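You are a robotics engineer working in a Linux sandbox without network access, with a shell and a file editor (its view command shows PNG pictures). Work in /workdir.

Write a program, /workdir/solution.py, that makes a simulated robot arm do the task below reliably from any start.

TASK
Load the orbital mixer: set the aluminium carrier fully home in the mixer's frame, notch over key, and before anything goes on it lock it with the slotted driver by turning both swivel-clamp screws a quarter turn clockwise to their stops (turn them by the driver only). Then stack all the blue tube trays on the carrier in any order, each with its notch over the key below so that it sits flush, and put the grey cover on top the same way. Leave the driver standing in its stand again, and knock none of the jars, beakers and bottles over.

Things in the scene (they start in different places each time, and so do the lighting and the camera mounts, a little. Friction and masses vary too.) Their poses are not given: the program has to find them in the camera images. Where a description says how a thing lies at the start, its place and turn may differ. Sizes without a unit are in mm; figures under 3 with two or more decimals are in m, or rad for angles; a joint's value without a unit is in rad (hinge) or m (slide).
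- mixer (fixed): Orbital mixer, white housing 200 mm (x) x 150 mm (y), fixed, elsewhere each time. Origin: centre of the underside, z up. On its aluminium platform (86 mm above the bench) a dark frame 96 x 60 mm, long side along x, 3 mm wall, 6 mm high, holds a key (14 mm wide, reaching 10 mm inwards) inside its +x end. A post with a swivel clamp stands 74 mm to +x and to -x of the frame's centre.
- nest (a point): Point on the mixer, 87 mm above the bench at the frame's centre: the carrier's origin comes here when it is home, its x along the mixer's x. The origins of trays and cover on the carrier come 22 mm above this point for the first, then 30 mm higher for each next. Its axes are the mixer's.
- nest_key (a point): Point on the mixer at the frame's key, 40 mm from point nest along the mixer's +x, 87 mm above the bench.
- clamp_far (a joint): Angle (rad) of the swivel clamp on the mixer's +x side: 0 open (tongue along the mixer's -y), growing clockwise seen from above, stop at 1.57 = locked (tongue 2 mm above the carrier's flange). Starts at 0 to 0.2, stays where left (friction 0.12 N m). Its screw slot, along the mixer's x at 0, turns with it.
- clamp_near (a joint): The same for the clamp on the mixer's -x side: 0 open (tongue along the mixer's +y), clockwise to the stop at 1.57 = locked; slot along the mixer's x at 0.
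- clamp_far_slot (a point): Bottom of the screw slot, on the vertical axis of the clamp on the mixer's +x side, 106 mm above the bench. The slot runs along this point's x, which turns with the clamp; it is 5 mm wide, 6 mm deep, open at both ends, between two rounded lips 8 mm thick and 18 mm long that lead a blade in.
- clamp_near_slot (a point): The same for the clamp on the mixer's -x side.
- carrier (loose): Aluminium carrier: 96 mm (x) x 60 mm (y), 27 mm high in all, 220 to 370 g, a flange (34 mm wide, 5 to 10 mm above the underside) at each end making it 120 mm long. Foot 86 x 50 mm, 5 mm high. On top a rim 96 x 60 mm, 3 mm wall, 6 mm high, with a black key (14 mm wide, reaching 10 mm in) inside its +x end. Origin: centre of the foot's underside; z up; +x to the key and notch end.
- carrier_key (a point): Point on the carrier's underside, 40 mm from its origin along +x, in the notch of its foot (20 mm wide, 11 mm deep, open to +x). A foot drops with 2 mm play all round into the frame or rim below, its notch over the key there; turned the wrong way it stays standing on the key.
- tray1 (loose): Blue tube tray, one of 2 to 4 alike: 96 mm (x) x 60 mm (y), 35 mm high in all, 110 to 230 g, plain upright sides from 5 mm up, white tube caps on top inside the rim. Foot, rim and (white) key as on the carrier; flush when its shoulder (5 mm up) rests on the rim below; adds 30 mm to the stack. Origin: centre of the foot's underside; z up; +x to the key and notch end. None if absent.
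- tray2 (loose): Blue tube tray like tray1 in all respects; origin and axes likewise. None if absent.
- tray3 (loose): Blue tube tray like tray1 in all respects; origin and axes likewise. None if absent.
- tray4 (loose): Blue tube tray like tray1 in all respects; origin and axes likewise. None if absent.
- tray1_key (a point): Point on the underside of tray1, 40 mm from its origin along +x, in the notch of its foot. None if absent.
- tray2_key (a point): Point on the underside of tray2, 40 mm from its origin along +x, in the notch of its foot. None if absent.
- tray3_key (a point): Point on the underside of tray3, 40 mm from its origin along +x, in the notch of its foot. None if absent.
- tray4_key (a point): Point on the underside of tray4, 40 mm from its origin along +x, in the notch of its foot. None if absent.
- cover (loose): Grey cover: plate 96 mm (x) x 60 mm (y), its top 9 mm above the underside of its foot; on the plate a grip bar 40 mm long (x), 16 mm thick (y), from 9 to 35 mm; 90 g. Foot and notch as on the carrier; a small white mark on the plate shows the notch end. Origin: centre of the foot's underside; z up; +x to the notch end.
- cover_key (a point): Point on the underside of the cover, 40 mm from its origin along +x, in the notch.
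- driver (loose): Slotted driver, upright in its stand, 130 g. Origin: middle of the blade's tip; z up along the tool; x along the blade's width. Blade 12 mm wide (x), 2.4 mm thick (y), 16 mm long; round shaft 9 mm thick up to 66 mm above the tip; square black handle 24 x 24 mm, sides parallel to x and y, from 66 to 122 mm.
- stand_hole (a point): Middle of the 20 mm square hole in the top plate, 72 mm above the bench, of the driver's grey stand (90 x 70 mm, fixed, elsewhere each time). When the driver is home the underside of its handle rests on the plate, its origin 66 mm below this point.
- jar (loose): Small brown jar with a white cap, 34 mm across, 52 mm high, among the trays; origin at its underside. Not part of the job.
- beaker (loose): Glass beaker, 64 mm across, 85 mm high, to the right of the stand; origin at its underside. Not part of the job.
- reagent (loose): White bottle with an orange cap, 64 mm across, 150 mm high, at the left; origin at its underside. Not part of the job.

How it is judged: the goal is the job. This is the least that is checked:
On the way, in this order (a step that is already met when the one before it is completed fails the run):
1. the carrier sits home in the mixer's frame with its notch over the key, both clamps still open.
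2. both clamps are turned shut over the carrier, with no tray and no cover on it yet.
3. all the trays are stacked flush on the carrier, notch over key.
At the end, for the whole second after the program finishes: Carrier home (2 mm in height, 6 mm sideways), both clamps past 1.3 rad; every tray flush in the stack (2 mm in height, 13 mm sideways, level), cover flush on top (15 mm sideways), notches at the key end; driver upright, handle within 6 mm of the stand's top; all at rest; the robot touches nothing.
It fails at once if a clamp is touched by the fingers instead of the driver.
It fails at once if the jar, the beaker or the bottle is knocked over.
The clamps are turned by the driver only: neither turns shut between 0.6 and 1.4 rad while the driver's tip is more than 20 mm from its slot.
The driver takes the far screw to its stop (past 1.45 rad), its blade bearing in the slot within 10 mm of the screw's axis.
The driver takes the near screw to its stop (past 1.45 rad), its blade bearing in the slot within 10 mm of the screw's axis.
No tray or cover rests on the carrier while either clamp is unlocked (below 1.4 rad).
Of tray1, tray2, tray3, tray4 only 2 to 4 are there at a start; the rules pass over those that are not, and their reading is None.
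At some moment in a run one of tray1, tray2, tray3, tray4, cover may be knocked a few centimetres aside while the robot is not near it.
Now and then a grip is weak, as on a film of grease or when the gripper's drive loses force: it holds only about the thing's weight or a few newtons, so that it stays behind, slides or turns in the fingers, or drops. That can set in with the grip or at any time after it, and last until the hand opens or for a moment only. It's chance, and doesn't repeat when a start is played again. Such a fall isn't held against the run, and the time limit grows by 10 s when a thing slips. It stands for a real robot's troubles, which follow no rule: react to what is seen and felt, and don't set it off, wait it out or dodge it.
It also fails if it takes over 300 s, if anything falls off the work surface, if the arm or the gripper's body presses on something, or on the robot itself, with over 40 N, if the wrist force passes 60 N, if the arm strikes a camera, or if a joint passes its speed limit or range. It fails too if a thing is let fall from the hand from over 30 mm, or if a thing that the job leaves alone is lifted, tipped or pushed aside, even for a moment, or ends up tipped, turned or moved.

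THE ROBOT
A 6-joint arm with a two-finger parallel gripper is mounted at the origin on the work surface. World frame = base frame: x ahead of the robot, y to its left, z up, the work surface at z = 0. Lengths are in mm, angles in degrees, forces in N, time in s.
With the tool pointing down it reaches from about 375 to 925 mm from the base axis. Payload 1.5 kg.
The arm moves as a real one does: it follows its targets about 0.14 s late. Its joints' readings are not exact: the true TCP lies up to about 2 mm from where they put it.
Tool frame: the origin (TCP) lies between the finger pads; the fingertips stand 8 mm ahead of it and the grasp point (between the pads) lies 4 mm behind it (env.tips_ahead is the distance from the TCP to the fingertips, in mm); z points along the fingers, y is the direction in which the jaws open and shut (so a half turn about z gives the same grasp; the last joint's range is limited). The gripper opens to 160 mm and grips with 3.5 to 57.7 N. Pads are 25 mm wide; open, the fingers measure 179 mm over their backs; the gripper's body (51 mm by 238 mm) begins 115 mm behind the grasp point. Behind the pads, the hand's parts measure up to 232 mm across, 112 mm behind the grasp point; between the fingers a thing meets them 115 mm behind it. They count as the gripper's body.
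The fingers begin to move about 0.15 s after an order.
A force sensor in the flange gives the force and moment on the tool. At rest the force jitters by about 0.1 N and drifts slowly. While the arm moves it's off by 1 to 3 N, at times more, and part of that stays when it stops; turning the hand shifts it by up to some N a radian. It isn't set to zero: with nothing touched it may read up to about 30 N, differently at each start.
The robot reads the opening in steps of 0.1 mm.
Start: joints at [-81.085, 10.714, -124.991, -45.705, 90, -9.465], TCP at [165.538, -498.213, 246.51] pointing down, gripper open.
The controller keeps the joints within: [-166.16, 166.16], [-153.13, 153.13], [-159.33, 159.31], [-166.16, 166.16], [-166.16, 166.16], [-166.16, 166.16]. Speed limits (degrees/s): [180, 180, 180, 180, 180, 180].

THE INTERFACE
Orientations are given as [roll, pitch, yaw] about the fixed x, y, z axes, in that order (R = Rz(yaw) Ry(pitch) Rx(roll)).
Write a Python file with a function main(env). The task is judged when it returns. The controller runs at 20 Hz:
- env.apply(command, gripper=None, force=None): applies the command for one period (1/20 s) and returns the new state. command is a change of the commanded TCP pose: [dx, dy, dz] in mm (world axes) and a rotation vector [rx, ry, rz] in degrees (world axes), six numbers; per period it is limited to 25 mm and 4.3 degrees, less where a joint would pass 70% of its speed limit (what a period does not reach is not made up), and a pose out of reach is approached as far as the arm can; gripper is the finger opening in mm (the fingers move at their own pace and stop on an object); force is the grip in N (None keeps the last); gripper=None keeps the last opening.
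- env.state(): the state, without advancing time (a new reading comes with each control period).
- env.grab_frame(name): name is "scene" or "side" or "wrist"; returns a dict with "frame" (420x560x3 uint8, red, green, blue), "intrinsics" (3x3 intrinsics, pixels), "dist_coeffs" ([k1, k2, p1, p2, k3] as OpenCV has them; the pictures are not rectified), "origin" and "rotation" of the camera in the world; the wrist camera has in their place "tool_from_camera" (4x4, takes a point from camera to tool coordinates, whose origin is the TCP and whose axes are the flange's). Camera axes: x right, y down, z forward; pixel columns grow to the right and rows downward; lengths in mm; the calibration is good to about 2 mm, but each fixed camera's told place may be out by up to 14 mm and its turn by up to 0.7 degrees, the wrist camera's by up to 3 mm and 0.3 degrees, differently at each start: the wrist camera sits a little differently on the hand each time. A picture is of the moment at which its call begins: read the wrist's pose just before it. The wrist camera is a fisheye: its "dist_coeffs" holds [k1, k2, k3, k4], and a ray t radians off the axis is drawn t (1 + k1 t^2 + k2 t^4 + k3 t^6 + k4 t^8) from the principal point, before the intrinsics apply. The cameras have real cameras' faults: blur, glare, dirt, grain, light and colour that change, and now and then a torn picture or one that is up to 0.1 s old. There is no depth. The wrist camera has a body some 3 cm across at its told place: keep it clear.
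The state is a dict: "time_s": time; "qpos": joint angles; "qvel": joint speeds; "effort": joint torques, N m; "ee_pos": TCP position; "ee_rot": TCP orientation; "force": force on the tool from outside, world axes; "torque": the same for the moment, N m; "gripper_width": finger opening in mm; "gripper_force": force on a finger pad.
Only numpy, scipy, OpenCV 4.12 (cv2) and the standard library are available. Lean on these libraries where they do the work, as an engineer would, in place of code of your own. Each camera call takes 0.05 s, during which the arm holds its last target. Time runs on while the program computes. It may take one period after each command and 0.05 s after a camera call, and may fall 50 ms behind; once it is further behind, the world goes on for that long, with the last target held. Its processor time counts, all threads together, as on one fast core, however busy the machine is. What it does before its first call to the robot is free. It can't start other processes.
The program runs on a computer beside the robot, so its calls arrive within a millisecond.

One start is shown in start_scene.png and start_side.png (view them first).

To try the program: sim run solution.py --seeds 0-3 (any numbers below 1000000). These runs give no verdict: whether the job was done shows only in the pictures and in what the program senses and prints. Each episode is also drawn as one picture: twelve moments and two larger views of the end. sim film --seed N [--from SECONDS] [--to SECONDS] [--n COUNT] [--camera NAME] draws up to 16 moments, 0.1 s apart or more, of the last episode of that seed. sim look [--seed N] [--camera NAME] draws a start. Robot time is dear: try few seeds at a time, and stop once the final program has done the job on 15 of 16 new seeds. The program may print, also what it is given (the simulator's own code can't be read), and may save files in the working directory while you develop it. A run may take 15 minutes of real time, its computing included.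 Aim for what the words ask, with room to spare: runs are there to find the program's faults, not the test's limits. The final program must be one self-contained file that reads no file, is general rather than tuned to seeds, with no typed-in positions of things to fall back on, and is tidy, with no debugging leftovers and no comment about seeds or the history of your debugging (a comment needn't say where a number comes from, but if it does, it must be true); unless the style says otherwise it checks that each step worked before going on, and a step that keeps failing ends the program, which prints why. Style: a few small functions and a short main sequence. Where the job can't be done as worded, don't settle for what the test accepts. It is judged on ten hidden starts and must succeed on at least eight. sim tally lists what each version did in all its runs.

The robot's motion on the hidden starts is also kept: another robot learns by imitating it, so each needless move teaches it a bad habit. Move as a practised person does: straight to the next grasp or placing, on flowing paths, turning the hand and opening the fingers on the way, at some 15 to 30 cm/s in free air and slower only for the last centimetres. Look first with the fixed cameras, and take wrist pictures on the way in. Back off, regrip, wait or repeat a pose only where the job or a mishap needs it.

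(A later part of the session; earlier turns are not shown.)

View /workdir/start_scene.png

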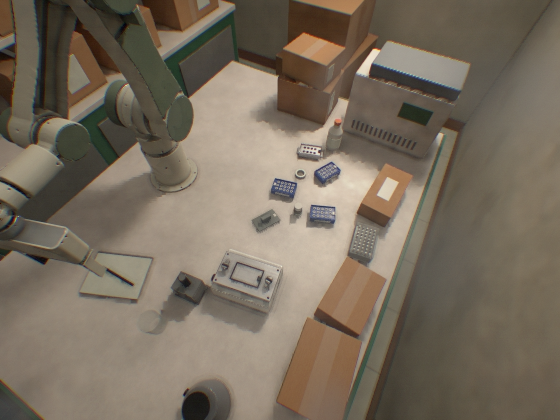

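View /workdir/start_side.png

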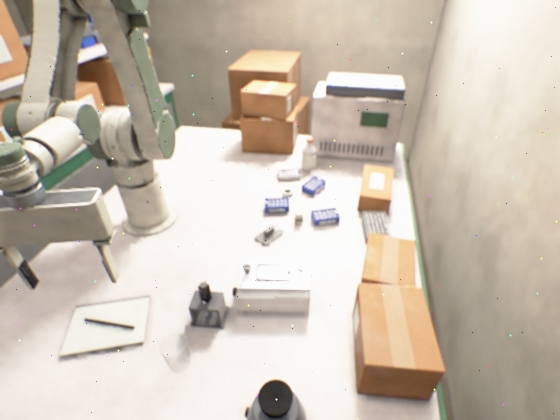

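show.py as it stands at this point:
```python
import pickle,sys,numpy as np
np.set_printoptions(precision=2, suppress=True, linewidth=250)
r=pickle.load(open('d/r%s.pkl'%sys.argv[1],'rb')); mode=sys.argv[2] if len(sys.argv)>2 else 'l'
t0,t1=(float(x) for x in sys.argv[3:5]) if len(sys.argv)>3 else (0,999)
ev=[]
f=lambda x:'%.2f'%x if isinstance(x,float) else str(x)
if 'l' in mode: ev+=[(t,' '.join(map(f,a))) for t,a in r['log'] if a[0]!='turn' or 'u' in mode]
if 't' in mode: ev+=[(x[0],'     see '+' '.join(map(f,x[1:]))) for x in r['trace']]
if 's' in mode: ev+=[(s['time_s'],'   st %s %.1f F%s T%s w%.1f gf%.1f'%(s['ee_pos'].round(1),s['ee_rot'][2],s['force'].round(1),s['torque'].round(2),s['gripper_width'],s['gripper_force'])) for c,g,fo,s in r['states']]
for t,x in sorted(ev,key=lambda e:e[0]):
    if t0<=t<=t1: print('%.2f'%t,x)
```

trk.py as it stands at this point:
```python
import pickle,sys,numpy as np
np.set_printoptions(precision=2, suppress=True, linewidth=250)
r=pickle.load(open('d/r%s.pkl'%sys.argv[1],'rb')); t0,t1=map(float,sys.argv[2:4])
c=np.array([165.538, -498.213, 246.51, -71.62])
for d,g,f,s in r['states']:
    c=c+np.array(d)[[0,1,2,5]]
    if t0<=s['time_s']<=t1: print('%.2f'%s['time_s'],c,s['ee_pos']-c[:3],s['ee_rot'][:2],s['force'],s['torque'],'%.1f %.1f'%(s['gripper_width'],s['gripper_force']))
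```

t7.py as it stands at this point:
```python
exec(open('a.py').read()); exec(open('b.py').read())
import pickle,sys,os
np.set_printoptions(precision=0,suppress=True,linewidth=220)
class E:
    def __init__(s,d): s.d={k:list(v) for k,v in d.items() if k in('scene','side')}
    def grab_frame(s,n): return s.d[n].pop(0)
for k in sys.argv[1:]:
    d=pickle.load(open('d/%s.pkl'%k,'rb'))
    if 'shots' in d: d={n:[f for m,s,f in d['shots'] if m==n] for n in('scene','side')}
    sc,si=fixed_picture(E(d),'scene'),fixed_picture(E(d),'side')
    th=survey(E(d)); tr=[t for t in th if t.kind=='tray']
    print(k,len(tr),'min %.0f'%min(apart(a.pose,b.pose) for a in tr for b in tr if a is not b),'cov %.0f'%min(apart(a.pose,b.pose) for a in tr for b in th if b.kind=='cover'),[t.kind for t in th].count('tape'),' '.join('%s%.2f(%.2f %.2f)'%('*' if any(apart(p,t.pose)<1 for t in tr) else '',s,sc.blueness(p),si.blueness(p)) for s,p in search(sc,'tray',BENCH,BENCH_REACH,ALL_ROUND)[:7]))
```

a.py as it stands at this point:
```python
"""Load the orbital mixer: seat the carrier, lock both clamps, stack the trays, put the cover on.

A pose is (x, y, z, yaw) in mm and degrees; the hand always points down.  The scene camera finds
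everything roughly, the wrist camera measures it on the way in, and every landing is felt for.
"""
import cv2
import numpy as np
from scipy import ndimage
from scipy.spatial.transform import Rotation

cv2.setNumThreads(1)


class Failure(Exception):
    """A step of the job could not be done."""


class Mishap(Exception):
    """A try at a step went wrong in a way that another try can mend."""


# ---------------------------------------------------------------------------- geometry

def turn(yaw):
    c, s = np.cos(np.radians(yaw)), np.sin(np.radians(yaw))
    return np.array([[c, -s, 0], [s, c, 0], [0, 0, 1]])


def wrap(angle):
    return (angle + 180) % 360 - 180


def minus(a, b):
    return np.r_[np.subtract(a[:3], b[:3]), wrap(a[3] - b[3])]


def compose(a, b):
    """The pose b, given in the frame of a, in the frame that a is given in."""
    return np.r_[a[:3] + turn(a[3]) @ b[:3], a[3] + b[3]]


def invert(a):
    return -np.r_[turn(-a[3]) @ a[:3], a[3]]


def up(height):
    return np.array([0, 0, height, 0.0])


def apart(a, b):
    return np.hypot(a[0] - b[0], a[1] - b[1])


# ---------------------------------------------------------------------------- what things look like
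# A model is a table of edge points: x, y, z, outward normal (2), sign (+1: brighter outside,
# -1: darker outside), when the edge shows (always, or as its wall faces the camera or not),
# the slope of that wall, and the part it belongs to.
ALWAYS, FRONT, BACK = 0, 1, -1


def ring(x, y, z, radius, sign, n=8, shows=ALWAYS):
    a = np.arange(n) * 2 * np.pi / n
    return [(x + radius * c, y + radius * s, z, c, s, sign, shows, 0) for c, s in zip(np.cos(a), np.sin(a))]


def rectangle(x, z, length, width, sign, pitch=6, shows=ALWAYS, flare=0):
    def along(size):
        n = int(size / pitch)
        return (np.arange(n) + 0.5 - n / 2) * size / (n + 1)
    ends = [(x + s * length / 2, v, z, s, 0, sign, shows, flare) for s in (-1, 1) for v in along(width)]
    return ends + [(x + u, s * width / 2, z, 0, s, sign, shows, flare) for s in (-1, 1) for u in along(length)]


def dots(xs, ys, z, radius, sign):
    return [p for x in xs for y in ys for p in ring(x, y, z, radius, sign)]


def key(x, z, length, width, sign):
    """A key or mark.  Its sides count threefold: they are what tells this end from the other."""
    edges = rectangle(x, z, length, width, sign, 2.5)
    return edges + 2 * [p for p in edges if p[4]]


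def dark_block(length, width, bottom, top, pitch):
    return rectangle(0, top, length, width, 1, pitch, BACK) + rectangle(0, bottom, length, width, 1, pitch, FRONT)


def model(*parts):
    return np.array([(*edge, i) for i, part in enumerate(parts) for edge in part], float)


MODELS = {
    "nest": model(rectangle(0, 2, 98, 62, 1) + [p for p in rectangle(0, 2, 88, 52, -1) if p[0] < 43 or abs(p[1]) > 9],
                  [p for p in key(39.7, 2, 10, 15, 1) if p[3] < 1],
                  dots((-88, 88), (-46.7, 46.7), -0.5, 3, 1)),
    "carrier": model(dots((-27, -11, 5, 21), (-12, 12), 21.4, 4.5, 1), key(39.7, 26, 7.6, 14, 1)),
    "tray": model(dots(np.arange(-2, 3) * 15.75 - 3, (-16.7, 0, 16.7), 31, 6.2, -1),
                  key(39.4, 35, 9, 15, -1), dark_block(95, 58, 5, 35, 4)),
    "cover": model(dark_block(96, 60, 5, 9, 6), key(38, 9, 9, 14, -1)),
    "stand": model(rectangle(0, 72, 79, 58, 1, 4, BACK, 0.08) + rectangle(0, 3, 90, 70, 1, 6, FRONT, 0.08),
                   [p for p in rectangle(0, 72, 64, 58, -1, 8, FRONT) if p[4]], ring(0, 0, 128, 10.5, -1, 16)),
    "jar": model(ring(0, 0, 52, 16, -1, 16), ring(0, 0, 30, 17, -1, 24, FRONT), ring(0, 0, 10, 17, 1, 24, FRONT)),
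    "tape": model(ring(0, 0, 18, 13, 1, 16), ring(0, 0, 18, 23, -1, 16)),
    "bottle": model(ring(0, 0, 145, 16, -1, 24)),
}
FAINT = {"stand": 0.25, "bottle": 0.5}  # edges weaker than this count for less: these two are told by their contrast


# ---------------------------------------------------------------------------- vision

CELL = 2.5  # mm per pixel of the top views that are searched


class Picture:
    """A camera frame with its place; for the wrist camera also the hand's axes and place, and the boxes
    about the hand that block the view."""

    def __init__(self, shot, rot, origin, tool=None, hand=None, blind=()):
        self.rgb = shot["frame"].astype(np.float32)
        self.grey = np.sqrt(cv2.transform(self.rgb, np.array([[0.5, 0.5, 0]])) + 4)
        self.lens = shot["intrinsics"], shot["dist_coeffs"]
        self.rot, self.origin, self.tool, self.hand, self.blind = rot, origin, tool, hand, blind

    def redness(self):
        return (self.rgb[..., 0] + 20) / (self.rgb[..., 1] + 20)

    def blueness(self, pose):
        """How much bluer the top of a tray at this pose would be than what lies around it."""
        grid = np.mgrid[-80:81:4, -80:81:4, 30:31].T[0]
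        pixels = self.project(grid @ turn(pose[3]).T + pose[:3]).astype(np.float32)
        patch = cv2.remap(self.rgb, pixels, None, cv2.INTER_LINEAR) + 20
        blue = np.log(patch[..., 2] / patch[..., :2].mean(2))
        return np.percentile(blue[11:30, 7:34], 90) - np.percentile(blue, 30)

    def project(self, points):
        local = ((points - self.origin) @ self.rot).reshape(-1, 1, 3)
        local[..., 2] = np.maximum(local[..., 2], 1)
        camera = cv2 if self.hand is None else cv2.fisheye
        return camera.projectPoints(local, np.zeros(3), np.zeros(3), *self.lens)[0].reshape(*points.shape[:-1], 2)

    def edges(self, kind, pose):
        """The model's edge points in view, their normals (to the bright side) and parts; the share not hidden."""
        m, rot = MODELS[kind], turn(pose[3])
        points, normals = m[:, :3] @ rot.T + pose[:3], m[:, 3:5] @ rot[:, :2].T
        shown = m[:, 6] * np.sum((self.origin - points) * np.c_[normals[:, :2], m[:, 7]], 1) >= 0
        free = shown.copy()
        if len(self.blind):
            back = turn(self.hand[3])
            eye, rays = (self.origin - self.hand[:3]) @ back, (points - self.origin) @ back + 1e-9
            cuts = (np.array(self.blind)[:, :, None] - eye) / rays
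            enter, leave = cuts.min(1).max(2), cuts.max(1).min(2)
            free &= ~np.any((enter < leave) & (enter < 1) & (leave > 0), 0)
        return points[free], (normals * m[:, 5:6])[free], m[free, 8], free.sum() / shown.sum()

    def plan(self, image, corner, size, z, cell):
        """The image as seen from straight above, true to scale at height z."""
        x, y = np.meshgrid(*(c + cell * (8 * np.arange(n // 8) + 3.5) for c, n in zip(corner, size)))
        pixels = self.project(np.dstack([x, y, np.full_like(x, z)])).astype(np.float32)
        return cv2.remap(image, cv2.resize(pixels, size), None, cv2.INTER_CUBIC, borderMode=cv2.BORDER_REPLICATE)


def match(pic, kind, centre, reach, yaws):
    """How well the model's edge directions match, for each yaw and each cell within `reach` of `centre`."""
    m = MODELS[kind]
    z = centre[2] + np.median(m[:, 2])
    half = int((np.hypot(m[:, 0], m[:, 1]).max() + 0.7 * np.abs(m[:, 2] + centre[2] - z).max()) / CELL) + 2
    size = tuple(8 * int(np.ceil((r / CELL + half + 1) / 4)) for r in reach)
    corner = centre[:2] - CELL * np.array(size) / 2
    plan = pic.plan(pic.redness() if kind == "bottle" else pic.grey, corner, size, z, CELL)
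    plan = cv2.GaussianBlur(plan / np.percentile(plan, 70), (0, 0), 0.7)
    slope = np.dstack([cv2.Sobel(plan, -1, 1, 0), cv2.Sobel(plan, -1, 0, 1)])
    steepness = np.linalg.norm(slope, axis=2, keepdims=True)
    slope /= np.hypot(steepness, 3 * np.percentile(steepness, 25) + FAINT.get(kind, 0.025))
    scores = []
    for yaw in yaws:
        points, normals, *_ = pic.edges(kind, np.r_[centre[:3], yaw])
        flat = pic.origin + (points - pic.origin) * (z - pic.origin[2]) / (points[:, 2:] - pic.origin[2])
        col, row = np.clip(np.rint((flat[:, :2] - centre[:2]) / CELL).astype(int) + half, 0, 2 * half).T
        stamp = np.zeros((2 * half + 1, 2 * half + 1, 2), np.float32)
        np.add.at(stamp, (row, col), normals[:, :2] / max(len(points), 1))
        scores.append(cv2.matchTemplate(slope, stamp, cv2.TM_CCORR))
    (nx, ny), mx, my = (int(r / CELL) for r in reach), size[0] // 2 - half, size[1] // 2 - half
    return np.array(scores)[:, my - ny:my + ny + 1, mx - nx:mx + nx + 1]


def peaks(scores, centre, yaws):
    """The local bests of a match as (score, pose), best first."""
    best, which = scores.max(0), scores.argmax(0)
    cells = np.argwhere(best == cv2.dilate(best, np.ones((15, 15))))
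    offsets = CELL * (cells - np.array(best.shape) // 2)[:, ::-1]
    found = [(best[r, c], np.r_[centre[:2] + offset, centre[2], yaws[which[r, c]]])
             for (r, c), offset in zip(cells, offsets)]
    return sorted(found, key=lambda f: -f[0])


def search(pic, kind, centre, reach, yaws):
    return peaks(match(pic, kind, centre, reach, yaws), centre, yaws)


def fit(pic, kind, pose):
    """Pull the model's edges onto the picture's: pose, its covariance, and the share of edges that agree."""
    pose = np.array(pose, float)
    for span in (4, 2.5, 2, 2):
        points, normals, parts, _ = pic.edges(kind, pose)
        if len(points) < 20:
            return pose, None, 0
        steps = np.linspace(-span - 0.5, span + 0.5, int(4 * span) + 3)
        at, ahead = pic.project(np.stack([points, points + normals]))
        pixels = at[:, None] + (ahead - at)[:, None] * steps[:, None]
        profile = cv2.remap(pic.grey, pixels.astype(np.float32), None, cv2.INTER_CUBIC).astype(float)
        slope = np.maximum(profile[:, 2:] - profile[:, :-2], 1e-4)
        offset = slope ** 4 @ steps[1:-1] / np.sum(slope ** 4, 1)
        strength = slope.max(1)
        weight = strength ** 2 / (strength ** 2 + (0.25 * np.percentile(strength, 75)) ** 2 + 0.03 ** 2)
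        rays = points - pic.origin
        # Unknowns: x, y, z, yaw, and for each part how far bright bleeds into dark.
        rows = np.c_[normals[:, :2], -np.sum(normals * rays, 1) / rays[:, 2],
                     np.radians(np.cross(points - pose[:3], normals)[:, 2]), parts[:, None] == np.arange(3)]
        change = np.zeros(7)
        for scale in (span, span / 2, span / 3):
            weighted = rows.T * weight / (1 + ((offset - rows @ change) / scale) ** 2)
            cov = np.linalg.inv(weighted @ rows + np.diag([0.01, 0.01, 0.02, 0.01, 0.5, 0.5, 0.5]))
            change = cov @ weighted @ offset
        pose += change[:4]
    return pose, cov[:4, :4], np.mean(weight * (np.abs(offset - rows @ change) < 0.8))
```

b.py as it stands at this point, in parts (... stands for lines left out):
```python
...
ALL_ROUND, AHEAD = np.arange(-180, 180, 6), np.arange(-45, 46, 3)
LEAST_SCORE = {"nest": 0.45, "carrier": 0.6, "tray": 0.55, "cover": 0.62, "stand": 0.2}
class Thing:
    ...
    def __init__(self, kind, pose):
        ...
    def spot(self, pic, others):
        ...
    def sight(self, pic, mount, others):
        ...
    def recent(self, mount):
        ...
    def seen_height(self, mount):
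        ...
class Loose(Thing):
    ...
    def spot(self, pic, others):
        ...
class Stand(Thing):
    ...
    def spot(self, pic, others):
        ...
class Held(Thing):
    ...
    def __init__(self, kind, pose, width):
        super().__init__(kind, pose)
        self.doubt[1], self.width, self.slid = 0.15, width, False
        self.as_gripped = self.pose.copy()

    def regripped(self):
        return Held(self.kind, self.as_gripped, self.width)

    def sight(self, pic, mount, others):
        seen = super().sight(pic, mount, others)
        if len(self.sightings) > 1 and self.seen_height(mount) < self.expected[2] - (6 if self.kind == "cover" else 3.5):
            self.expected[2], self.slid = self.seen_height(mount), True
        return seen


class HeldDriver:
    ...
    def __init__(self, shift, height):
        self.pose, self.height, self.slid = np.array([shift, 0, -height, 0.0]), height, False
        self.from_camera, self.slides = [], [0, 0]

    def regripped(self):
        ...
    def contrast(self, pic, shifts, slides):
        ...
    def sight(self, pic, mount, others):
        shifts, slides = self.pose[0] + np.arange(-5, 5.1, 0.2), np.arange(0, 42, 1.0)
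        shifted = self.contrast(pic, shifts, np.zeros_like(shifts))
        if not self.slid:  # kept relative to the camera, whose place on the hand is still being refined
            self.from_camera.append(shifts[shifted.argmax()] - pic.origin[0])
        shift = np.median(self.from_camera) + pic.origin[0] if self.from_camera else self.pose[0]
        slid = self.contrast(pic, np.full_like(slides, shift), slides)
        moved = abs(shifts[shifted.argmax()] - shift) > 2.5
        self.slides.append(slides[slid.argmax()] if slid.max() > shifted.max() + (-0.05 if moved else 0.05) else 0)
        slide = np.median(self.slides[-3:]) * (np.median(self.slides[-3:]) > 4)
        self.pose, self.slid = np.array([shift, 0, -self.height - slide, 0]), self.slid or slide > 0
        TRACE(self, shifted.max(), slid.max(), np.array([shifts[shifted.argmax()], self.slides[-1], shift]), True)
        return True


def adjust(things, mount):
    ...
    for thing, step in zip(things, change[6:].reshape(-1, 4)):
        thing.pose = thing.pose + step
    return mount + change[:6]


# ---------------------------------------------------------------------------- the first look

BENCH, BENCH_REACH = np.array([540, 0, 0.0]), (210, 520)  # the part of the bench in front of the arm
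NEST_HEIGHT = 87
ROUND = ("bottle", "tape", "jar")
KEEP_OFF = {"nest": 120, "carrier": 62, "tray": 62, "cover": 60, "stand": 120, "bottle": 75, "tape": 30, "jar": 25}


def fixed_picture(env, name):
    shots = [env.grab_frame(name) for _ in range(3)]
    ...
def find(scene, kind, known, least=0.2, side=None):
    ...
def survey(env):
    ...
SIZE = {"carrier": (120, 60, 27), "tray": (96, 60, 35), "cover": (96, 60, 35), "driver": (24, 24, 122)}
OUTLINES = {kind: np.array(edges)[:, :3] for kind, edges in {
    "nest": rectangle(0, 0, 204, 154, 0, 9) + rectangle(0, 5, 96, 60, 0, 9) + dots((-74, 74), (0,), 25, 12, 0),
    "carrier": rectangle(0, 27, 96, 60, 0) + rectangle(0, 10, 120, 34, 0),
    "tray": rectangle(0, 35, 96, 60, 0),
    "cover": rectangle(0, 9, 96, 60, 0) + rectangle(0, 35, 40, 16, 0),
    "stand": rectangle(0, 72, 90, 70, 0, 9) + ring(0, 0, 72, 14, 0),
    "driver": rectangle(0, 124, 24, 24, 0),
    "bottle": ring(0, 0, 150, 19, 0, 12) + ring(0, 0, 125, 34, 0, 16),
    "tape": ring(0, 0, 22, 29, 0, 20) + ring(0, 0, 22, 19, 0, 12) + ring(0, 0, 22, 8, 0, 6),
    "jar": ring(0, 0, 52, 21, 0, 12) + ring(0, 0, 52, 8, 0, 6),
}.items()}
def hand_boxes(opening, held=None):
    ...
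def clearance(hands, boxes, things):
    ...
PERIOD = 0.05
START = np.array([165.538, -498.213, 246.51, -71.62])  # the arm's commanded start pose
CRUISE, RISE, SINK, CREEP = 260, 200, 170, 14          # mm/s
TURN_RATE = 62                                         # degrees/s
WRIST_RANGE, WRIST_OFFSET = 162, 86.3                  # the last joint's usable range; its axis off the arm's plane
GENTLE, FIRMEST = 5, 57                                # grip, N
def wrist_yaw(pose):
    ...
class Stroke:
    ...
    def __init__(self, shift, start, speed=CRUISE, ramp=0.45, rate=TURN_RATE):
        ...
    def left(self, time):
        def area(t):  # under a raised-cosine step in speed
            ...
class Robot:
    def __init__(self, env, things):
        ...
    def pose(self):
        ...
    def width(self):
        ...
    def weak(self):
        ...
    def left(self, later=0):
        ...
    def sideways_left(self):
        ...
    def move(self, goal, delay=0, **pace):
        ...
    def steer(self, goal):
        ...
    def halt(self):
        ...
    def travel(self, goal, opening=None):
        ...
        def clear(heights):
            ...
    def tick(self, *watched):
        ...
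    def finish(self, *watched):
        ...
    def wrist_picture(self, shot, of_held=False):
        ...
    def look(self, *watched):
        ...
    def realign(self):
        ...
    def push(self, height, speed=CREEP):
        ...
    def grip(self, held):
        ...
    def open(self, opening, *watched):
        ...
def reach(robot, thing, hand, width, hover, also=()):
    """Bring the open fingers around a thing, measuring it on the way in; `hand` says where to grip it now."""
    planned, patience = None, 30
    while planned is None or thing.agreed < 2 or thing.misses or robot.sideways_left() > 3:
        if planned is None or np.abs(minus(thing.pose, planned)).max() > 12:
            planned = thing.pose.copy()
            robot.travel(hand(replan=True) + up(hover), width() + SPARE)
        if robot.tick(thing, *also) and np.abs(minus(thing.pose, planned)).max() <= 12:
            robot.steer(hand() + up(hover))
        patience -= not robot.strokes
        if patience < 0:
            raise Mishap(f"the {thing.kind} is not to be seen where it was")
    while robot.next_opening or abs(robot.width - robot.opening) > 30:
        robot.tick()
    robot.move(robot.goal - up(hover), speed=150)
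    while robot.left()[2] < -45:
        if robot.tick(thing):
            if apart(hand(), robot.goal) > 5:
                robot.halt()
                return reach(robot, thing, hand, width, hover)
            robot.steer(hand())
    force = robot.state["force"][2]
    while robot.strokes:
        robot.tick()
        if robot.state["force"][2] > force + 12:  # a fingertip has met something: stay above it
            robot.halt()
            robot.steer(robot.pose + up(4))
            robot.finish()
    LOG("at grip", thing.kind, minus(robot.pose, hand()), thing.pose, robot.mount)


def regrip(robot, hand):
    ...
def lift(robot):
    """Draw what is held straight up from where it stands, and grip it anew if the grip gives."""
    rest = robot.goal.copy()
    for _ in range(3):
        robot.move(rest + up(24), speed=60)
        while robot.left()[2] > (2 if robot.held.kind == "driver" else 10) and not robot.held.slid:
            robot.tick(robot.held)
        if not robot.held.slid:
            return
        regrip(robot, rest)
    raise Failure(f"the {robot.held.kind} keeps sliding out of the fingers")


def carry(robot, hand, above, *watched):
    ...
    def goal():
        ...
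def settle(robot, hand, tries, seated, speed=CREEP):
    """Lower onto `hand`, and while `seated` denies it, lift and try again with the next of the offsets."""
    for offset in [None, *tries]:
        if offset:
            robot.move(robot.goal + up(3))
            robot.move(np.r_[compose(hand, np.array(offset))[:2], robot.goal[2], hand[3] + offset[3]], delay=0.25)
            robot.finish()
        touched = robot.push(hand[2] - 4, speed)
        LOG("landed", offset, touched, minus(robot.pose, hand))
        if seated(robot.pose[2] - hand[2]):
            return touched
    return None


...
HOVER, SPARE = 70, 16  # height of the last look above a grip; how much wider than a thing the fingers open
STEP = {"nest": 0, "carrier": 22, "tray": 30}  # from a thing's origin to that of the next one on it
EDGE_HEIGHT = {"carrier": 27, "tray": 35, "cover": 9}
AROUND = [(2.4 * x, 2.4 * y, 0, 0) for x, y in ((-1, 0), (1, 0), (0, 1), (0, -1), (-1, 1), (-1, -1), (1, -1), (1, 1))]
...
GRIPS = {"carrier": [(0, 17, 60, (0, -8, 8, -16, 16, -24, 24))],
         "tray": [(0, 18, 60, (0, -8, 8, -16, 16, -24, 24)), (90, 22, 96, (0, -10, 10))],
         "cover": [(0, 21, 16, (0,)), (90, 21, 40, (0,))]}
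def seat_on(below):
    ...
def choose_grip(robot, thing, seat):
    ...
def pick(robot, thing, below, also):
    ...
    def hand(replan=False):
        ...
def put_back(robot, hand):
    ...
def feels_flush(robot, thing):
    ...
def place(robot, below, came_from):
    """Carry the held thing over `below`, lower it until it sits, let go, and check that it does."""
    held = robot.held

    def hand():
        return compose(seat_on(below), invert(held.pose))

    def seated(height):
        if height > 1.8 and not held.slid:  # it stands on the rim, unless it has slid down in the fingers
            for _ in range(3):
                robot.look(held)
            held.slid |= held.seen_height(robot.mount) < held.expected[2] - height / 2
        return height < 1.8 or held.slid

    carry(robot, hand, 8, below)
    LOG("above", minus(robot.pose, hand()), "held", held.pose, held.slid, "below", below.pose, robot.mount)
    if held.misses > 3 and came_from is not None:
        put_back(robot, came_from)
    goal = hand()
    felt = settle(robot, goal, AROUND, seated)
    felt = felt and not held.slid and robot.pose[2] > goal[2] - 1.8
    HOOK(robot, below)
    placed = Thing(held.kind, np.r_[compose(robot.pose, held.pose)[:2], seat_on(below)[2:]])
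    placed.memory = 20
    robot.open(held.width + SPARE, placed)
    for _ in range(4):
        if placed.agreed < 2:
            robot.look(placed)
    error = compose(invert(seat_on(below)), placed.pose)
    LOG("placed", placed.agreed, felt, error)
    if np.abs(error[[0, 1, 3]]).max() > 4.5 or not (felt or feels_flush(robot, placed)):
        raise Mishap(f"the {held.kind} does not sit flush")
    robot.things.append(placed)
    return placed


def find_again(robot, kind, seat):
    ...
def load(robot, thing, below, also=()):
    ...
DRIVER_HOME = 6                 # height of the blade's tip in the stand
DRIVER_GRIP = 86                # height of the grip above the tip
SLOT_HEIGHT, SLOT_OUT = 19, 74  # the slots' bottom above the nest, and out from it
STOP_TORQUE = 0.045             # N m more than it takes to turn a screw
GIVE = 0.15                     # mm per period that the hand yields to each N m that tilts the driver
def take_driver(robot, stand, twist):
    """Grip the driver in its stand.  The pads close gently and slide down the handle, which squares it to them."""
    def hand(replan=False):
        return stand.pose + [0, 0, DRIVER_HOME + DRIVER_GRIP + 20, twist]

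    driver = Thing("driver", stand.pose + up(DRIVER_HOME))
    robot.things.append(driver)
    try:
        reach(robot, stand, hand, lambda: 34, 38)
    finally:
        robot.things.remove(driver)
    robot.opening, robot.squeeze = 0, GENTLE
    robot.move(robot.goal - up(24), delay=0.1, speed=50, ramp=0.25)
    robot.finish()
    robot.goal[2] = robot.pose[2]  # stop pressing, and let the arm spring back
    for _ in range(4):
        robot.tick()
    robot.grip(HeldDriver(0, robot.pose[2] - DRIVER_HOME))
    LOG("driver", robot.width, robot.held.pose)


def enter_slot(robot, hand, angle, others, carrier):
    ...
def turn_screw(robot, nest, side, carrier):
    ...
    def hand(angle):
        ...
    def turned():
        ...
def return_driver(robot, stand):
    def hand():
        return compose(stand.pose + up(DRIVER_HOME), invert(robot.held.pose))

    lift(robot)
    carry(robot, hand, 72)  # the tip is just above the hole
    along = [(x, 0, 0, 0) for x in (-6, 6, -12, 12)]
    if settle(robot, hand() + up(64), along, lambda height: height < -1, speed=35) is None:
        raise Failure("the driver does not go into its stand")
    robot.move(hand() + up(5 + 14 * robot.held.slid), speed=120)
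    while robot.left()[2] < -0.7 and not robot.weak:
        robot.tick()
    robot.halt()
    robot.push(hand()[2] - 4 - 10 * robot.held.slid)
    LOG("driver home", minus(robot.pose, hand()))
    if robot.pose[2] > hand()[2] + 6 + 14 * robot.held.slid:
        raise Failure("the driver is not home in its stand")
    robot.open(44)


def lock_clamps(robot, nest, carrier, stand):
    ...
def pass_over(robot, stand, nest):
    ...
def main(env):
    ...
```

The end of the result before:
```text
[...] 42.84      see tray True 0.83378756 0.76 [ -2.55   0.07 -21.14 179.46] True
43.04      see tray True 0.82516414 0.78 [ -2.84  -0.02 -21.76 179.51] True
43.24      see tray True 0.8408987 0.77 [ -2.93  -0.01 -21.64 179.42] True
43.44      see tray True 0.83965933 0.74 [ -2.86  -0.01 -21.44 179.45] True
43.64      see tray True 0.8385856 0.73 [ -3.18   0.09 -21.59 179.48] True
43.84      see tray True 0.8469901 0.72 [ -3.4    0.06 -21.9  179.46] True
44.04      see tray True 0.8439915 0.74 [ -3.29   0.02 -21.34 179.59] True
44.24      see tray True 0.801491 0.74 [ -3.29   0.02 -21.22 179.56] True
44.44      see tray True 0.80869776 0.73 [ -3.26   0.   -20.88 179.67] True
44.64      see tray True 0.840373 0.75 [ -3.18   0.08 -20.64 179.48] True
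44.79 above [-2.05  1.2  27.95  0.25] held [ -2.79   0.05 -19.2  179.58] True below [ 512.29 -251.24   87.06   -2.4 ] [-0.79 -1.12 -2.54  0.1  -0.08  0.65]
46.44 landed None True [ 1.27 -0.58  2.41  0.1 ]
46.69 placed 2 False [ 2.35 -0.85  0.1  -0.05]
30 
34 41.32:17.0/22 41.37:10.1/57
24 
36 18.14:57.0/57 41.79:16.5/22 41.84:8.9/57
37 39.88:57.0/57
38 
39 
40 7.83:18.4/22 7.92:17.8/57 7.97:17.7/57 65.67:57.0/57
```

```bash
cd /workdir && python3 show.py 40 lt 64.8 71.6 | cut -c1-170 | grep -v "False 0";python3 trk.py 40 65 66 | cut -c1-190;  python3 show.py 36 lt 17 22 | cut -c1-170 | grep -v "False 0"; python3 show.py 24 lt 10 13.5 | grep -v "False 0"; python3 t7.py r36 r{24..35} r{37..40}
```

```bash
cd /workdir && sim film --seed 36 --from 45 --to 51 --n 4 --camera scene; ls -t pics | head -3
```

```text
64.87 at grip cover [ 1.86  0.59  1.57 -0.01] [413.69 138.8    0.01 -32.91] [-1.53  1.8  -2.23 -0.06  0.16  0.76]
65.37      see cover True 0.9126525 0.85 [ -2.15   0.58 -28.59  -1.72] True
65.57 REGRIP
65.57      see cover True 0.9189888 0.86 [ -1.95   0.6  -29.3   -1.79] True
67.27      see cover True 0.92540467 0.85 [ -0.3    0.56 -24.22  -1.91] True
67.47      see cover True 0.92259693 0.85 [  0.02   0.48 -23.48  -1.7 ] True
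67.67      see cover True 0.88541394 0.80 [  0.45   0.29 -22.25  -1.39] True
67.87      see cover True 0.86960053 0.78 [  0.22   0.2  -20.26  -1.22] True
68.07      see cover True 0.8826704 0.85 [  0.55   0.07 -16.36  -1.1 ] True
68.27      see cover True 0.9094256 0.90 [ -0.01   0.23 -17.44  -1.19] True
68.47      see cover True 0.9353968 0.92 [ -0.22   0.37 -17.74  -1.33] True
68.67      see cover True 0.92323536 0.91 [ -0.53   0.47 -18.84  -1.45] True
68.87      see cover True 0.9603752 0.90 [  0.32   0.34 -16.92  -1.22] True
69.07      see cover True 0.9447451 0.91 [ -0.32   0.4  -17.83  -1.26] True
69.27      see cover True 0.9075919 0.88 [ -0.16   0.32 -17.31  -1.05] True
69.47      see cover True 0.83254755 0.86 [ -0.55   0.27 -20.34  -0.7 ] True
69.67      see cover True 0.6688306 0.65 [  0.73  -1.18 -19.18   1.4 ] True
70.02 above [-2.09  1.58 13.76  0.08] held [ -1.04   0.04 -22.54  -0.51] False below [ 622.2  -179.03  169.04  -12.94] [-1.71  1.78 -2.12 -0.06  0.17  0.72]
71.22 landed None False [ 0.79 -0.27 -3.01  0.  ]
71.52 placed 2 False [ 1.94  0.62 -0.   -0.94]
65.02 [413.69 138.8   21.01 -32.91] [2.38 0.66 1.38] [-179.8    -0.21] [-1.19  0.71  2.05] [0.   0.01 0.  ] 32.0 0.0
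65.07 [413.69 138.8   21.01 -32.91] [2.08 0.59 1.37] [-179.82   -0.2 ] [-1.1   0.31  1.73] [ 0.    0.02 -0.  ] 27.6 0.0
65.12 [413.69 138.8   21.01 -32.91] [1.69 0.52 1.25] [-179.85   -0.17] [-1.14  0.58  1.96] [ 0.    0.03 -0.  ] 19.4 0.0
65.17 [413.69 138.8   21.01 -32.91] [1.51 0.39 1.23] [-179.87   -0.18] [-1.51  0.67  3.08] [-0.04  0.    0.01] 15.9 22.0
65.22 [413.69 138.8   21.01 -32.91] [1.52 0.38 1.22] [-179.86   -0.19] [-1.12  0.56  4.37] [-0.06  0.03 -0.01] 15.9 22.0
65.27 [413.69 138.8   21.11 -32.91] [1.52 0.38 1.11] [-179.85   -0.2 ] [-1.1   0.9   5.24] [-0.05  0.04 -0.  ] 15.9 22.0
65.32 [413.69 138.8   21.49 -32.91] [1.52 0.38 0.74] [-179.84   -0.21] [-0.89  0.65  5.88] [-0.05  0.01 -0.01] 15.9 22.0
65.37 [413.69 138.8   22.86 -32.91] [ 1.51  0.38 -0.62] [-179.84   -0.21] [-0.22  0.78  5.26] [-0.02 -0.16 -0.02] 15.9 22.0
65.47 [413.69 138.8   25.37 -32.91] [ 0.51  0.2  -3.15] [-179.96   -0.09] [-0.89  1.09  2.6 ] [-0.07 -0.12  0.01] 15.9 22.0
65.52 [413.69 138.8   27.64 -32.91] [-0.44  0.14 -5.32] [179.94   0.05] [-1.11  1.2   1.22] [-0.03 -0.09 -0.01] 15.9 22.0
65.57 [413.69 138.8   31.64 -32.91] [-1.51 -0.06 -8.53] [179.82   0.19] [-1.72 -0.05  0.17] [-0.04  0.07 -0.  ] 15.9 22.0
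65.67 [413.69 138.8   31.41 -32.91] [-0.96  0.01 -2.88] [179.91   0.1 ] [-1.78  0.59  0.99] [-0.01  0.03 -0.01] 15.7 57.0
65.72 [413.69 138.8   30.39 -32.91] [0.36 0.3  0.86] [-179.92   -0.09] [-1.96  0.58  1.77] [ 0.04 -0.06  0.  ] 15.7 57.0
65.77 [413.69 138.8   29.14 -32.91] [0.84 0.22 3.01] [-179.88   -0.16] [-1.31 -0.01  1.28] [-0.01 -0.02  0.01] 15.7 57.0
65.82 [413.69 138.8   27.89 -32.91] [0.42 0.17 3.63] [-179.93   -0.09] [-1.07  0.04  0.75] [ 0.01 -0.03  0.  ] 15.7 57.0
65.87 [413.69 138.8   26.64 -32.91] [-0.44  0.01  3.57] [179.98   0.01] [-1.29  0.54  0.41] [-0.01  0.02 -0.02] 15.7 57.0
65.92 [413.69 138.8   25.39 -32.91] [-0.84 -0.08  3.33] [179.94   0.07] [-1.08 -0.29  1.22] [0.01 0.04 0.  ] 15.7 57.0
65.97 [413.69 138.8   24.14 -32.91] [-0.91 -0.13  3.1 ] [179.92   0.08] [-0.5   0.36  1.79] [0.01 0.02 0.  ] 15.7 57.0
17.14 driver 23.79 [  0.     0.   -85.66   0.  ]
17.24      see driver True 0.46 0.46 [-1.6  0.  -1.6] True
17.44      see driver True 0.46 0.46 [-1.2  0.  -1.4] True
17.64      see driver True 0.39 0.39 [ 0.2  0.  -1.2] True
17.84      see driver True 0.35 0.36 [ 3.6 17.  -0.5] True
18.04      see driver True 0.32 0.33 [ 4.5  22.    0.04] True
18.24      see driver True 0.24 0.53 [-2.96 41.   -0.19] True
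18.44      see driver True 0.49 0.40 [-3.79  0.   -0.35] True
18.64      see driver True 0.55 0.40 [-3.15  0.   -0.52] True
18.84      see driver True 0.58 0.44 [-3.72  0.   -0.51] True
19.04      see driver True 0.61 0.46 [-3.91  0.   -0.51] True
19.24      see driver True 0.55 0.39 [-3.91  0.   -0.51] True
19.44      see driver True 0.28 0.32 [-4.11 41.   -0.55] True
19.64      see driver True 0.33 0.20 [-3.55  0.   -0.55] True
19.79 over slot [ -0.55   0.   -85.66   0.  ] [-0.05 -1.7  -1.92 -0.12 -0.08  0.69]
21.79 landed None True [ 0.84 -0.45 -0.35  0.  ]
10.08      see carrier True 0.91229975 0.79 [ -0.56   0.03 -17.07  -1.16] True
10.28      see carrier True 0.921738 0.80 [ -0.56   0.01 -16.93  -1.18] True
10.48      see carrier True 0.92363936 0.79 [ -0.66  -0.03 -17.1   -1.13] True
10.68      see carrier True 0.9254984 0.84 [ -0.51   0.04 -16.8   -0.91] True
10.88      see carrier True 0.9347817 0.86 [ -0.54   0.04 -16.45  -1.06] True
11.08      see carrier True 0.9382366 0.84 [ -0.53   0.08 -16.63  -0.85] True
11.43 above [-1.36  1.7  13.03  0.09] held [ -0.7    0.   -17.13  -0.94] False below [ 579.08 -267.59   86.81    0.39] [-1.36  1.03 -1.47 -0.17  0.04  0.57]
12.08 landed None True [ 0.89 -0.38  2.5   0.01]
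12.08      see carrier True 0.92412734 0.88 [ -0.7    0.34 -19.01  -1.22] True
12.08      see carrier True 0.92752516 0.89 [ -0.6    0.25 -18.52  -1.01] True
12.08      see carrier True 0.91635215 0.87 [ -0.39   0.01 -17.34  -1.09] True
13.33 landed (-2.4, 0.0, 0, 0) True [-1.77 -0.42  2.9  -0.01]
13.33      see carrier True 0.93798226 0.88 [  0.2   -0.03 -18.67  -1.36] True
13.33      see carrier True 0.93947756 0.88 [  0.13  -0.04 -18.63  -1.42] True
13.33      see carrier True 0.9363798 0.88 [  0.04   0.09 -18.06  -1.24] True
r36 4 min 193 cov 152 1 *0.88(0.56 0.43) *0.76(0.56 0.35) *0.75(0.56 0.35) 0.48(0.11 0.04) 0.47(0.12 0.04) 0.41(0.12 0.04) 0.40(0.04 0.01)
r24 4 min 162 cov 140 1 *0.87(0.45 0.18) *0.80(0.43 0.17) *0.79(0.41 0.16) *0.75(0.43 0.16) 0.50(0.05 0.02) 0.48(0.12 0.05) 0.43(0.10 0.05)
r25 4 min 153 cov 175 1 *0.86(0.52 0.50) *0.85(0.46 0.40) *0.77(0.46 0.36) *0.72(0.48 0.36) 0.43(0.10 0.02) 0.42(0.03 0.02) 0.41(0.09 0.04)
r26 3 min 194 cov 236 1 *0.90(0.54 0.26) *0.80(0.47 0.28) *0.75(0.53 0.24) 0.45(0.07 0.00) 0.42(0.09 0.00) 0.41(0.11 0.05) 0.41(0.12 0.01)
r27 3 min 130 cov 128 1 *0.89(0.52 0.34) *0.88(0.55 0.41) *0.75(0.55 0.33) 0.55(0.11 0.03) 0.46(0.11 0.03) 0.42(0.11 0.06) 0.39(0.07 0.07)
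r28 4 min 160 cov 133 1 *0.84(0.64 0.25) *0.82(0.63 0.29) *0.79(0.62 0.30) *0.76(0.56 0.26) 0.44(0.10 0.05) 0.43(0.11 0.05) 0.42(0.11 0.05)
r29 2 min 290 cov 178 1 *0.86(0.17 0.15) *0.73(0.17 0.14) 0.43(0.09 0.04) 0.41(0.07 0.02) 0.40(0.06 0.04) 0.40(0.05 0.04) 0.39(0.15 0.13)
r30 2 min 131 cov 194 1 *0.79(0.58 0.39) *0.72(0.57 0.40) 0.42(0.08 0.04) 0.42(0.10 0.05) 0.42(0.08 0.04) 0.40(0.10 0.03) 0.39(0.10 0.05)
r31 2 min 231 cov 170 1 *0.90(0.56 0.34) *0.69(0.54 0.28) 0.44(0.09 0.01) 0.41(0.03 0.01) 0.40(0.10 0.01) 0.40(0.11 0.04) 0.35(0.06 0.04)
r32 4 min 143 cov 214 1 *0.77(0.32 0.34) *0.77(0.29 0.35) *0.57(0.19 0.30) 0.51(0.10 0.02) *0.51(0.21 0.37) 0.44(0.07 0.04) 0.43(0.07 0.01)
r33 4 min 162 cov 149 1 *0.82(0.33 0.20) *0.74(0.52 0.21) *0.73(0.50 0.23) *0.73(0.44 0.21) 0.50(0.45 0.20) 0.46(0.13 0.05) 0.46(0.14 0.06)
r34 3 min 133 cov 144 1 *0.87(0.53 0.45) *0.75(0.53 0.45) *0.70(0.53 0.47) 0.43(0.11 0.04) 0.39(0.07 0.03) 0.35(0.06 0.02) 0.34(0.06 0.02)
r35 2 min 165 cov 157 1 *0.81(0.48 0.32) *0.80(0.49 0.34) 0.39(0.09 0.05) 0.37(0.04 0.03) 0.37(0.05 0.03) 0.36(0.09 0.05) 0.36(0.04 0.02)
r37 2 min 273 cov 157 1 *0.72(0.44 0.24) *0.70(0.41 0.30) 0.41(0.14 0.02) 0.41(0.04 0.02) 0.39(0.10 0.05) 0.39(0.17 0.04) 0.37(0.15 0.04)
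r38 4 min 161 cov 133 1 *0.84(0.52 0.40) *0.83(0.50 0.50) *0.75(0.48 0.39) *0.74(0.49 0.46) 0.61(0.49 0.40) 0.46(0.12 0.03) 0.44(0.12 0.03)
r39 3 min 197 cov 177 1 *0.87(0.50 0.32) *0.86(0.54 0.36) *0.82(0.57 0.26) 0.44(0.12 0.06) 0.43(0.12 0.05) 0.42(0.09 0.08) 0.41(0.11 0.07)
r40 3 min 197 cov 154 1 *0.83(0.18 0.30) *0.76(0.20 0.26) *0.75(0.14 0.30) 0.46(0.06 0.04) 0.40(0.08 0.06) 0.39(0.02 0.03) 0.39(0.06 0.02)
```

```text
picture: /workdir/pics/part_0_36.png
part_0_36.png
film_76_40.png
film_76_39.png
```

```bash
cd /workdir && python3 - <<'X'
s=open('a.py').read()
old=s[s.index("    def blueness"):s.index("    def project")]
new='''    def blueness(self, pose):
        """How much bluer the top of a tray at this pose would be than the bench, near it and at large."""
        def blue(points):
            colours = cv2.remap(self.rgb, self.project(points).astype(np.float32), None, cv2.INTER_LINEAR) + 20
            return np.log(colours[..., 2] / colours[..., :2].mean(2))
        grid = np.mgrid[-80:81:4, -80:81:4, 0:1].T[0]
        near = blue(grid @ turn(pose[3]).T + pose[:3] + [0, 0, 30])
        return np.percentile(near[11:30, 7:34], 90) - max(np.percentile(near, 30), np.median(blue(BENCH + 2 * grid)))

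'''
s=s.replace(old,new).replace('''CELL = 2.5  # mm per pixel of the top views that are searched
''','''CELL = 2.5  # mm per pixel of the top views that are searched
BENCH, BENCH_REACH = np.array([540, 0, 0.0]), (210, 520)  # the part of the bench in front of the arm
''')
open('a.py','w').write(s)
s=open('b.py').read()
s=s.replace('''BENCH, BENCH_REACH = np.array([540, 0, 0.0]), (210, 520)  # the part of the bench in front of the arm
''','')
open('b.py','w').write(s)
X
cat > t10.py <<'X'
exec(open('t7.py').read().split('for k in')[0])
for k in sys.argv[1:]:
    d=pickle.load(open('d/%s.pkl'%k,'rb'))
    if 'shots' in d: d={n:[f for m,s,f in d['shots'] if m==n] for n in('scene','side')}
    sc,si=fixed_picture(E(d),'scene'),fixed_picture(E(d),'side')
    th=survey(E(d)); known=[t for t in th if t.kind in('nest','carrier')]; o=[]
    for s,p in search(sc,'tray',BENCH,BENCH_REACH,ALL_ROUND):
        if s<.2 or any(apart(p,t.pose)<(105 if t.kind!='carrier' else 62) for t in known): continue
        a,b=sc.blueness(p),si.blueness(p); ok=any(apart(p,t.pose)<1 for t in th if t.kind=='tray')
        if ok: known.append(Thing('tray',p))
        if ok and s<.66 or not ok and a+b>.17: o.append('%s%.2f(%.2f %.2f)%s'%('*'*ok,s,a,b,p[:2]))
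    print(k,len(known)-2,' '.join(o))
X
python3 t10.py r{24..40} s{0..23}
python3 - <<'X'
import pickle
for k in range(24,41):
    r=pickle.load(open('/workdir/d/r%d.pkl'%k,'rb')); o=[]
    gs=[t for t,a in r['log'] if isinstance(a[0],str) and a[0]=='at grip' and a[1]!='stand']; ps=[0]+[t for t,a in r['log'] if isinstance(a[0],str) and a[0] in('placed','driver home')]
    for g in gs:
        p=max(x for x in ps if x<g); o.append(''.join('+' if x[6] else '-' for x in r['trace'] if p+.1<x[0]<g and x[1] in('tray','cover','carrier') and not x[2]))
    print(k,o)
X
```

```text
r24 4 0.41(0.12 0.08)[ 390. -380.] 0.21(0.06 0.21)[622. 192.]
r25 4 
r26 3 
r27 3 0.42(0.11 0.06)[ 472. -390.]
r28 4 0.33(0.14 0.08)[ 362. -372.] 0.28(0.15 0.08)[ 338. -370.] 0.27(0.08 0.13)[ 432. -112.]
r29 2 0.27(0.14 0.03)[ 460. -405.] 0.23(0.14 0.03)[ 435. -442.]
r30 2 
r31 2 
r32 4 *0.57(0.19 0.28)[665.  48.] *0.51(0.21 0.36)[625. 185.]
r33 4 0.33(0.16 0.07)[ 395. -400.] 0.21(0.15 0.07)[ 348. -420.]
r34 3 
r35 2 
r36 3 
r37 2 0.27(0.15 0.06)[ 402. -435.]
r38 4 0.33(0.16 0.09)[ 448. -438.] 0.27(0.14 0.09)[ 420. -418.] 0.24(0.13 0.07)[ 385. -420.] 0.23(0.16 0.08)[ 420. -460.]
r39 3 0.38(0.14 0.08)[ 428. -378.] 0.22(0.12 0.08)[ 402. -375.]
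r40 3 
s0 4 0.30(0.14 0.06)[ 382. -378.] 0.28(0.12 0.06)[ 358. -368.]
s1 3 
s2 3 
s3 3 0.37(0.10 0.07)[ 480. -360.] 0.28(0.11 0.08)[ 458. -372.] 0.24(0.11 0.06)[ 432. -408.]
s4 4 
s5 4 0.35(0.14 0.03)[ 398. -425.]
s6 4 
s7 4 
s8 4 0.28(0.14 0.09)[ 415. -435.]
s9 2 0.20(0.08 0.24)[545. 208.]
s10 4 
s11 2 0.40(0.17 0.03)[ 428. -400.] 0.23(0.14 0.04)[ 440. -428.]
s12 3 0.40(0.11 0.06)[ 472. -420.]
s13 2 
s14 4 0.21(0.11 0.07)[ 430. -445.]
s15 3 0.34(0.10 0.08)[ 408. -400.] 0.20(0.11 0.09)[ 380. -435.]
s16 3 
s17 3 *0.49(0.27 0.11)[500. 155.]
s18 4 0.36(0.11 0.07)[ 452. -392.] 0.28(0.11 0.07)[ 428. -390.]
s19 3 
s20 2 
s21 2 0.33(0.17 0.07)[ 372. -335.]
s22 4 *0.65(0.32 0.46)[578. 318.]
s23 4 0.20(0.10 0.10)[ 400. -482.]
24 ['+++++', '++++++++++++', '-++++++', '+++++++++++', '++++', '++++++++']
25 ['++++++', '+++++++', '+++++++', '+++++', '+++++', '++++']
26 ['++++', '+++++++', '+++++++', '+++++++', '+++++']
27 ['++++++', '++++++', '++++++', '+++++', '++++++']
28 ['++++++', '+++++++', '---+++++', '+++++', '++++', '+++++']
29 ['++++', '+++++++', '++++++', '+++++']
30 ['++++++', '++++', '+++++++', '++++']
31 ['+++++', '++++++++++', '+++++++', '-++++++']
32 ['+++++', '+++++++', '++++++++', '+++++++', '-++++', '++++']
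33 ['++++++', '+++++++++++', '++++++', '++++', '+++++', '++++']
34 ['++++++', '+++++++', '++++++', '+++++', '++++']
35 ['++++', '+++++++', '++++', '++++++']
36 ['+++++++', '++++++']
37 ['++++', '+++++++', '++++++', '+++++']
38 ['++++', '++++++++', '++++++', '++++', '++++', '+++++']
39 ['++++++', '+++++++++', '++++', '++++', '++++']
40 ['++++', '++++++', '+++++', '+++++++++', '++++']
```

```bash
cd /workdir && python3 - <<'X'
s=open('b.py').read()
def rep(a,b,n=1):
    global s
    assert s.count(a)==n,(a,s.count(a))
    s=s.replace(a,b)
def between(a,b,new):
    global s
    i=s.index(a); j=s.index(b,i); s=s[:i]+new+s[j:]
rep('''        self.as_gripped = self.pose.copy()
''','''        self.as_gripped = self.pose.copy()
        self.leeway = 10 if kind == "cover" else 3.5  # how far it can slide before the camera can tell
''')
rep('''len(self.sightings) > 1 and self.seen_height(mount) < self.expected[2] - (6 if self.kind == "cover" else 3.5):''','''len(self.sightings) > 2 and self.seen_height(mount) < self.expected[2] - self.leeway:''')
rep("self.from_camera, self.slides = [], [0, 0]","self.from_camera, self.votes, self.slides = None, 0, [0, 0]")
between('''        shifts, slides = self.pose[0] + np''','''        slide = np.median(self.slides''','''        if self.from_camera is None:  # shifts count from the camera, whose place on the hand is still being refined
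            self.from_camera = self.pose[0] - pic.origin[0] + np.arange(-6, 6.1, 0.2)
        shifts, slides = self.from_camera + pic.origin[0], np.arange(0, 42, 1.0)
        shifted = self.contrast(pic, shifts, np.zeros_like(shifts))
        self.votes = self.votes + shifted ** 4 * (not self.slid)
        shift = shifts[self.votes.argmax()] if self.votes.any() else self.pose[0]
        slid = self.contrast(pic, np.full_like(slides, shift), slides)
        moved = abs(shifts[shifted.argmax()] - shift) > 2.5
        self.slides.append(slides[slid.argmax()] * (slid.max() > max(0.55, shifted.max() + 0.05 - 0.1 * moved)))
''')
rep('''        if patience < 0:
''','''        if patience < 0 or not thing.sightings and thing.misses > 3 and robot.sideways_left() < 40:
''')
rep("robot.push(hand[2] - 4, speed)","robot.push(hand[2] - 4 - 6 * robot.held.slid, speed)")
between("    def seated(height):","    LOG(\"above\"",'''    def seated(height):
        if height > 4.3 and not held.slid:  # it stands on the rim, unless it has slid down in the fingers
            for _ in range(3):
                robot.look(held)
        return height < 4.3 or held.slid

    carry(robot, hand, 4.5 + held.leeway, below)
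''')
rep("robot.pose[2] > goal[2] - 1.8","abs(robot.pose[2] - goal[2]) < 1.5")
rep("        return Held(self.kind, self.as_gripped, self.width)","        return Held(self.kind, self.as_gripped, self.width)")
rep("    rest = robot.goal.copy()\n","    rest = np.r_[robot.goal[:2], robot.pose[2], robot.goal[3]]\n")
rep('''    robot.move(robot.goal - up(24), delay=0.1''','''    robot.move(robot.goal - up(24), delay=0.1''')
open('b.py','w').write(s)
X
cat > t11.py <<'X'
exec(open('rp.py').read())
for k in range(25,41):
    r=rec(k); L=[(t,a) for t,a in r['log'] if isinstance(a[0],str)]
    t0,a=next((t,a) for t,a in L if a[0]=='driver'); t1,b=next((t,a) for t,a in L if a[0]=='over slot')
    d=HeldDriver(0,-a[2][2]); o=[]
    for s,f in shots(r,t0,t1): d.sight(picture(s,f,b[-1],True),None,None); o.append(d.pose[0])
    print(k,b[1][0].round(1),np.array(o).round(1),d.slides[2:],d.slid)
X
python3 t11.py | sed 's/np.float64//g; s/[()]//g;s/\.0,/,/g'
```

```text
25 -2.6 [-1.2 -1.2 -1.2 -1.2 -1.2 -1.2 -2.6 -2.6 -2.6 -2.6 -2.6 -2.6] [0, 0, 0, 0, 0, 0, 0, 0, 0, 0, 0, 0.0] False
26 1.2 [1.6 2.4 2.4 2.  2.  2.  2.  2.  1.6 1.6 1.4 1.4] [0, 0, 0, 0, 0, 0, 0, 0, 0, 0, 0, 0.0] False
27 -0.4 [-0.8 -1.4  0.4  0.4 -1.4 -1.4 -1.6 -2.  -1.8 -1.6 -1.8 -2.  -2. ] [0, 0, 0, 0, 0, 0, 0, 0, 0, 0, 0, 0, 0.0] False
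28 -2.8 [-3.6 -2.8 -2.8 -2.8 -2.8 -2.8 -2.8 -3.2 -3.2 -3.2 -3.2 -3.2 -3.2] [0, 0, 0, 0, 0, 0, 0, 0, 0, 0, 0, 0, 0.0] False
29 -1.8 [-1.  -0.6 -0.6 -0.6 -0.6 -0.6 -1.8 -1.8 -1.8 -1.8] [0, 0, 0, 0, 0, 0, 0, 0, 0, 0.0] False
30 -1.8 [-1.8 -1.6 -1.6 -1.6 -1.6 -1.6 -1.6 -1.6 -1.6 -1.8 -1.8 -2. ] [0, 0, 0, 0, 0, 0, 0, 0, 0, 0, 0, 0.0] False
31 -0.6 [-0.6 -0.6 -0.6 -0.6 -0.6 -0.6 -0.6 -0.6 -0.6 -0.6 -0.6 -0.6 -0.6 -0.8 -0.6] [0, 0, 0, 0, 0, 0, 0, 0, 0, 0, 0, 0, 0, 0, 0.0] False
32 -0.2 [-0.8 -0.8 -0.8 -0.8 -0.8 -0.6 -0.6 -0.6 -0.6 -0.6 -0.6] [0, 0, 0, 0, 0, 0, 0, 0, 0, 0, 0.0] False
33 -2.7 [-2.6 -3.2 -3.2 -3.2 -3.  -3.  -3.  -3.  -3.2 -3.2 -3.2 -3.2 -3.2] [0, 0, 0, 0, 0, 0, 0, 0, 0, 0, 0, 0, 0.0] False
34 0.2 [ 0.  0. -0. -0.  0.  0. -0.  0. -0.  0. -0.] [0, 0, 0, 0, 0, 0, 0, 0, 0, 0, 0.0] False
35 -2.0 [-2.2 -1.6 -1.6 -1.8 -1.6 -1.6 -1.8 -1.8 -1.8 -2.  -1.8 -2. ] [0, 0, 0, 0, 0, 0, 0, 0, 0, 0, 0, 0.0] False
36 -0.6 [-2.4 -2.4 -2.  -2.  -2.  -2.2 -2.2 -2.8 -2.8 -3.4 -3.4 -3.4 -3.4] [0, 0, 0, 0, 0, 0, 0, 0, 0, 0, 0, 0, 0.0] False
37 -3.6 [-4.2 -4.2 -4.2 -4.  -4.  -4.  -4.  -4.  -4.  -4.  -4.  -4.  -3.6] [0, 0, 0, 0, 0, 0, 0, 0, 0, 0, 0, 0, 0.0] False
38 -1.4 [-0.4  0.   0.2 -0.  -0.  -0.  -0.6 -1.  -1.  -1.2 -1.2 -1.2] [0, 0, 0, 0, 0, 0, 0, 0, 0, 0, 0, 0.0] False
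39 -1.2 [-0.8 -0.8 -0.4 -0.4 -0.4 -0.4 -0.4 -0.8 -0.8 -1.2 -1.2 -1.2] [0, 0, 0, 0, 0, 0, 0, 0, 0, 0, 0, 0.0] False
40 -0.9 [-0.8 -0.8 -0.8 -0.8 -0.8 -0.8 -0.8 -0.8 -0.8 -0.8 -1.  -1. ] [0, 0, 0, 0, 0, 0, 0, 0, 0, 0, 0, 0.0] False
```

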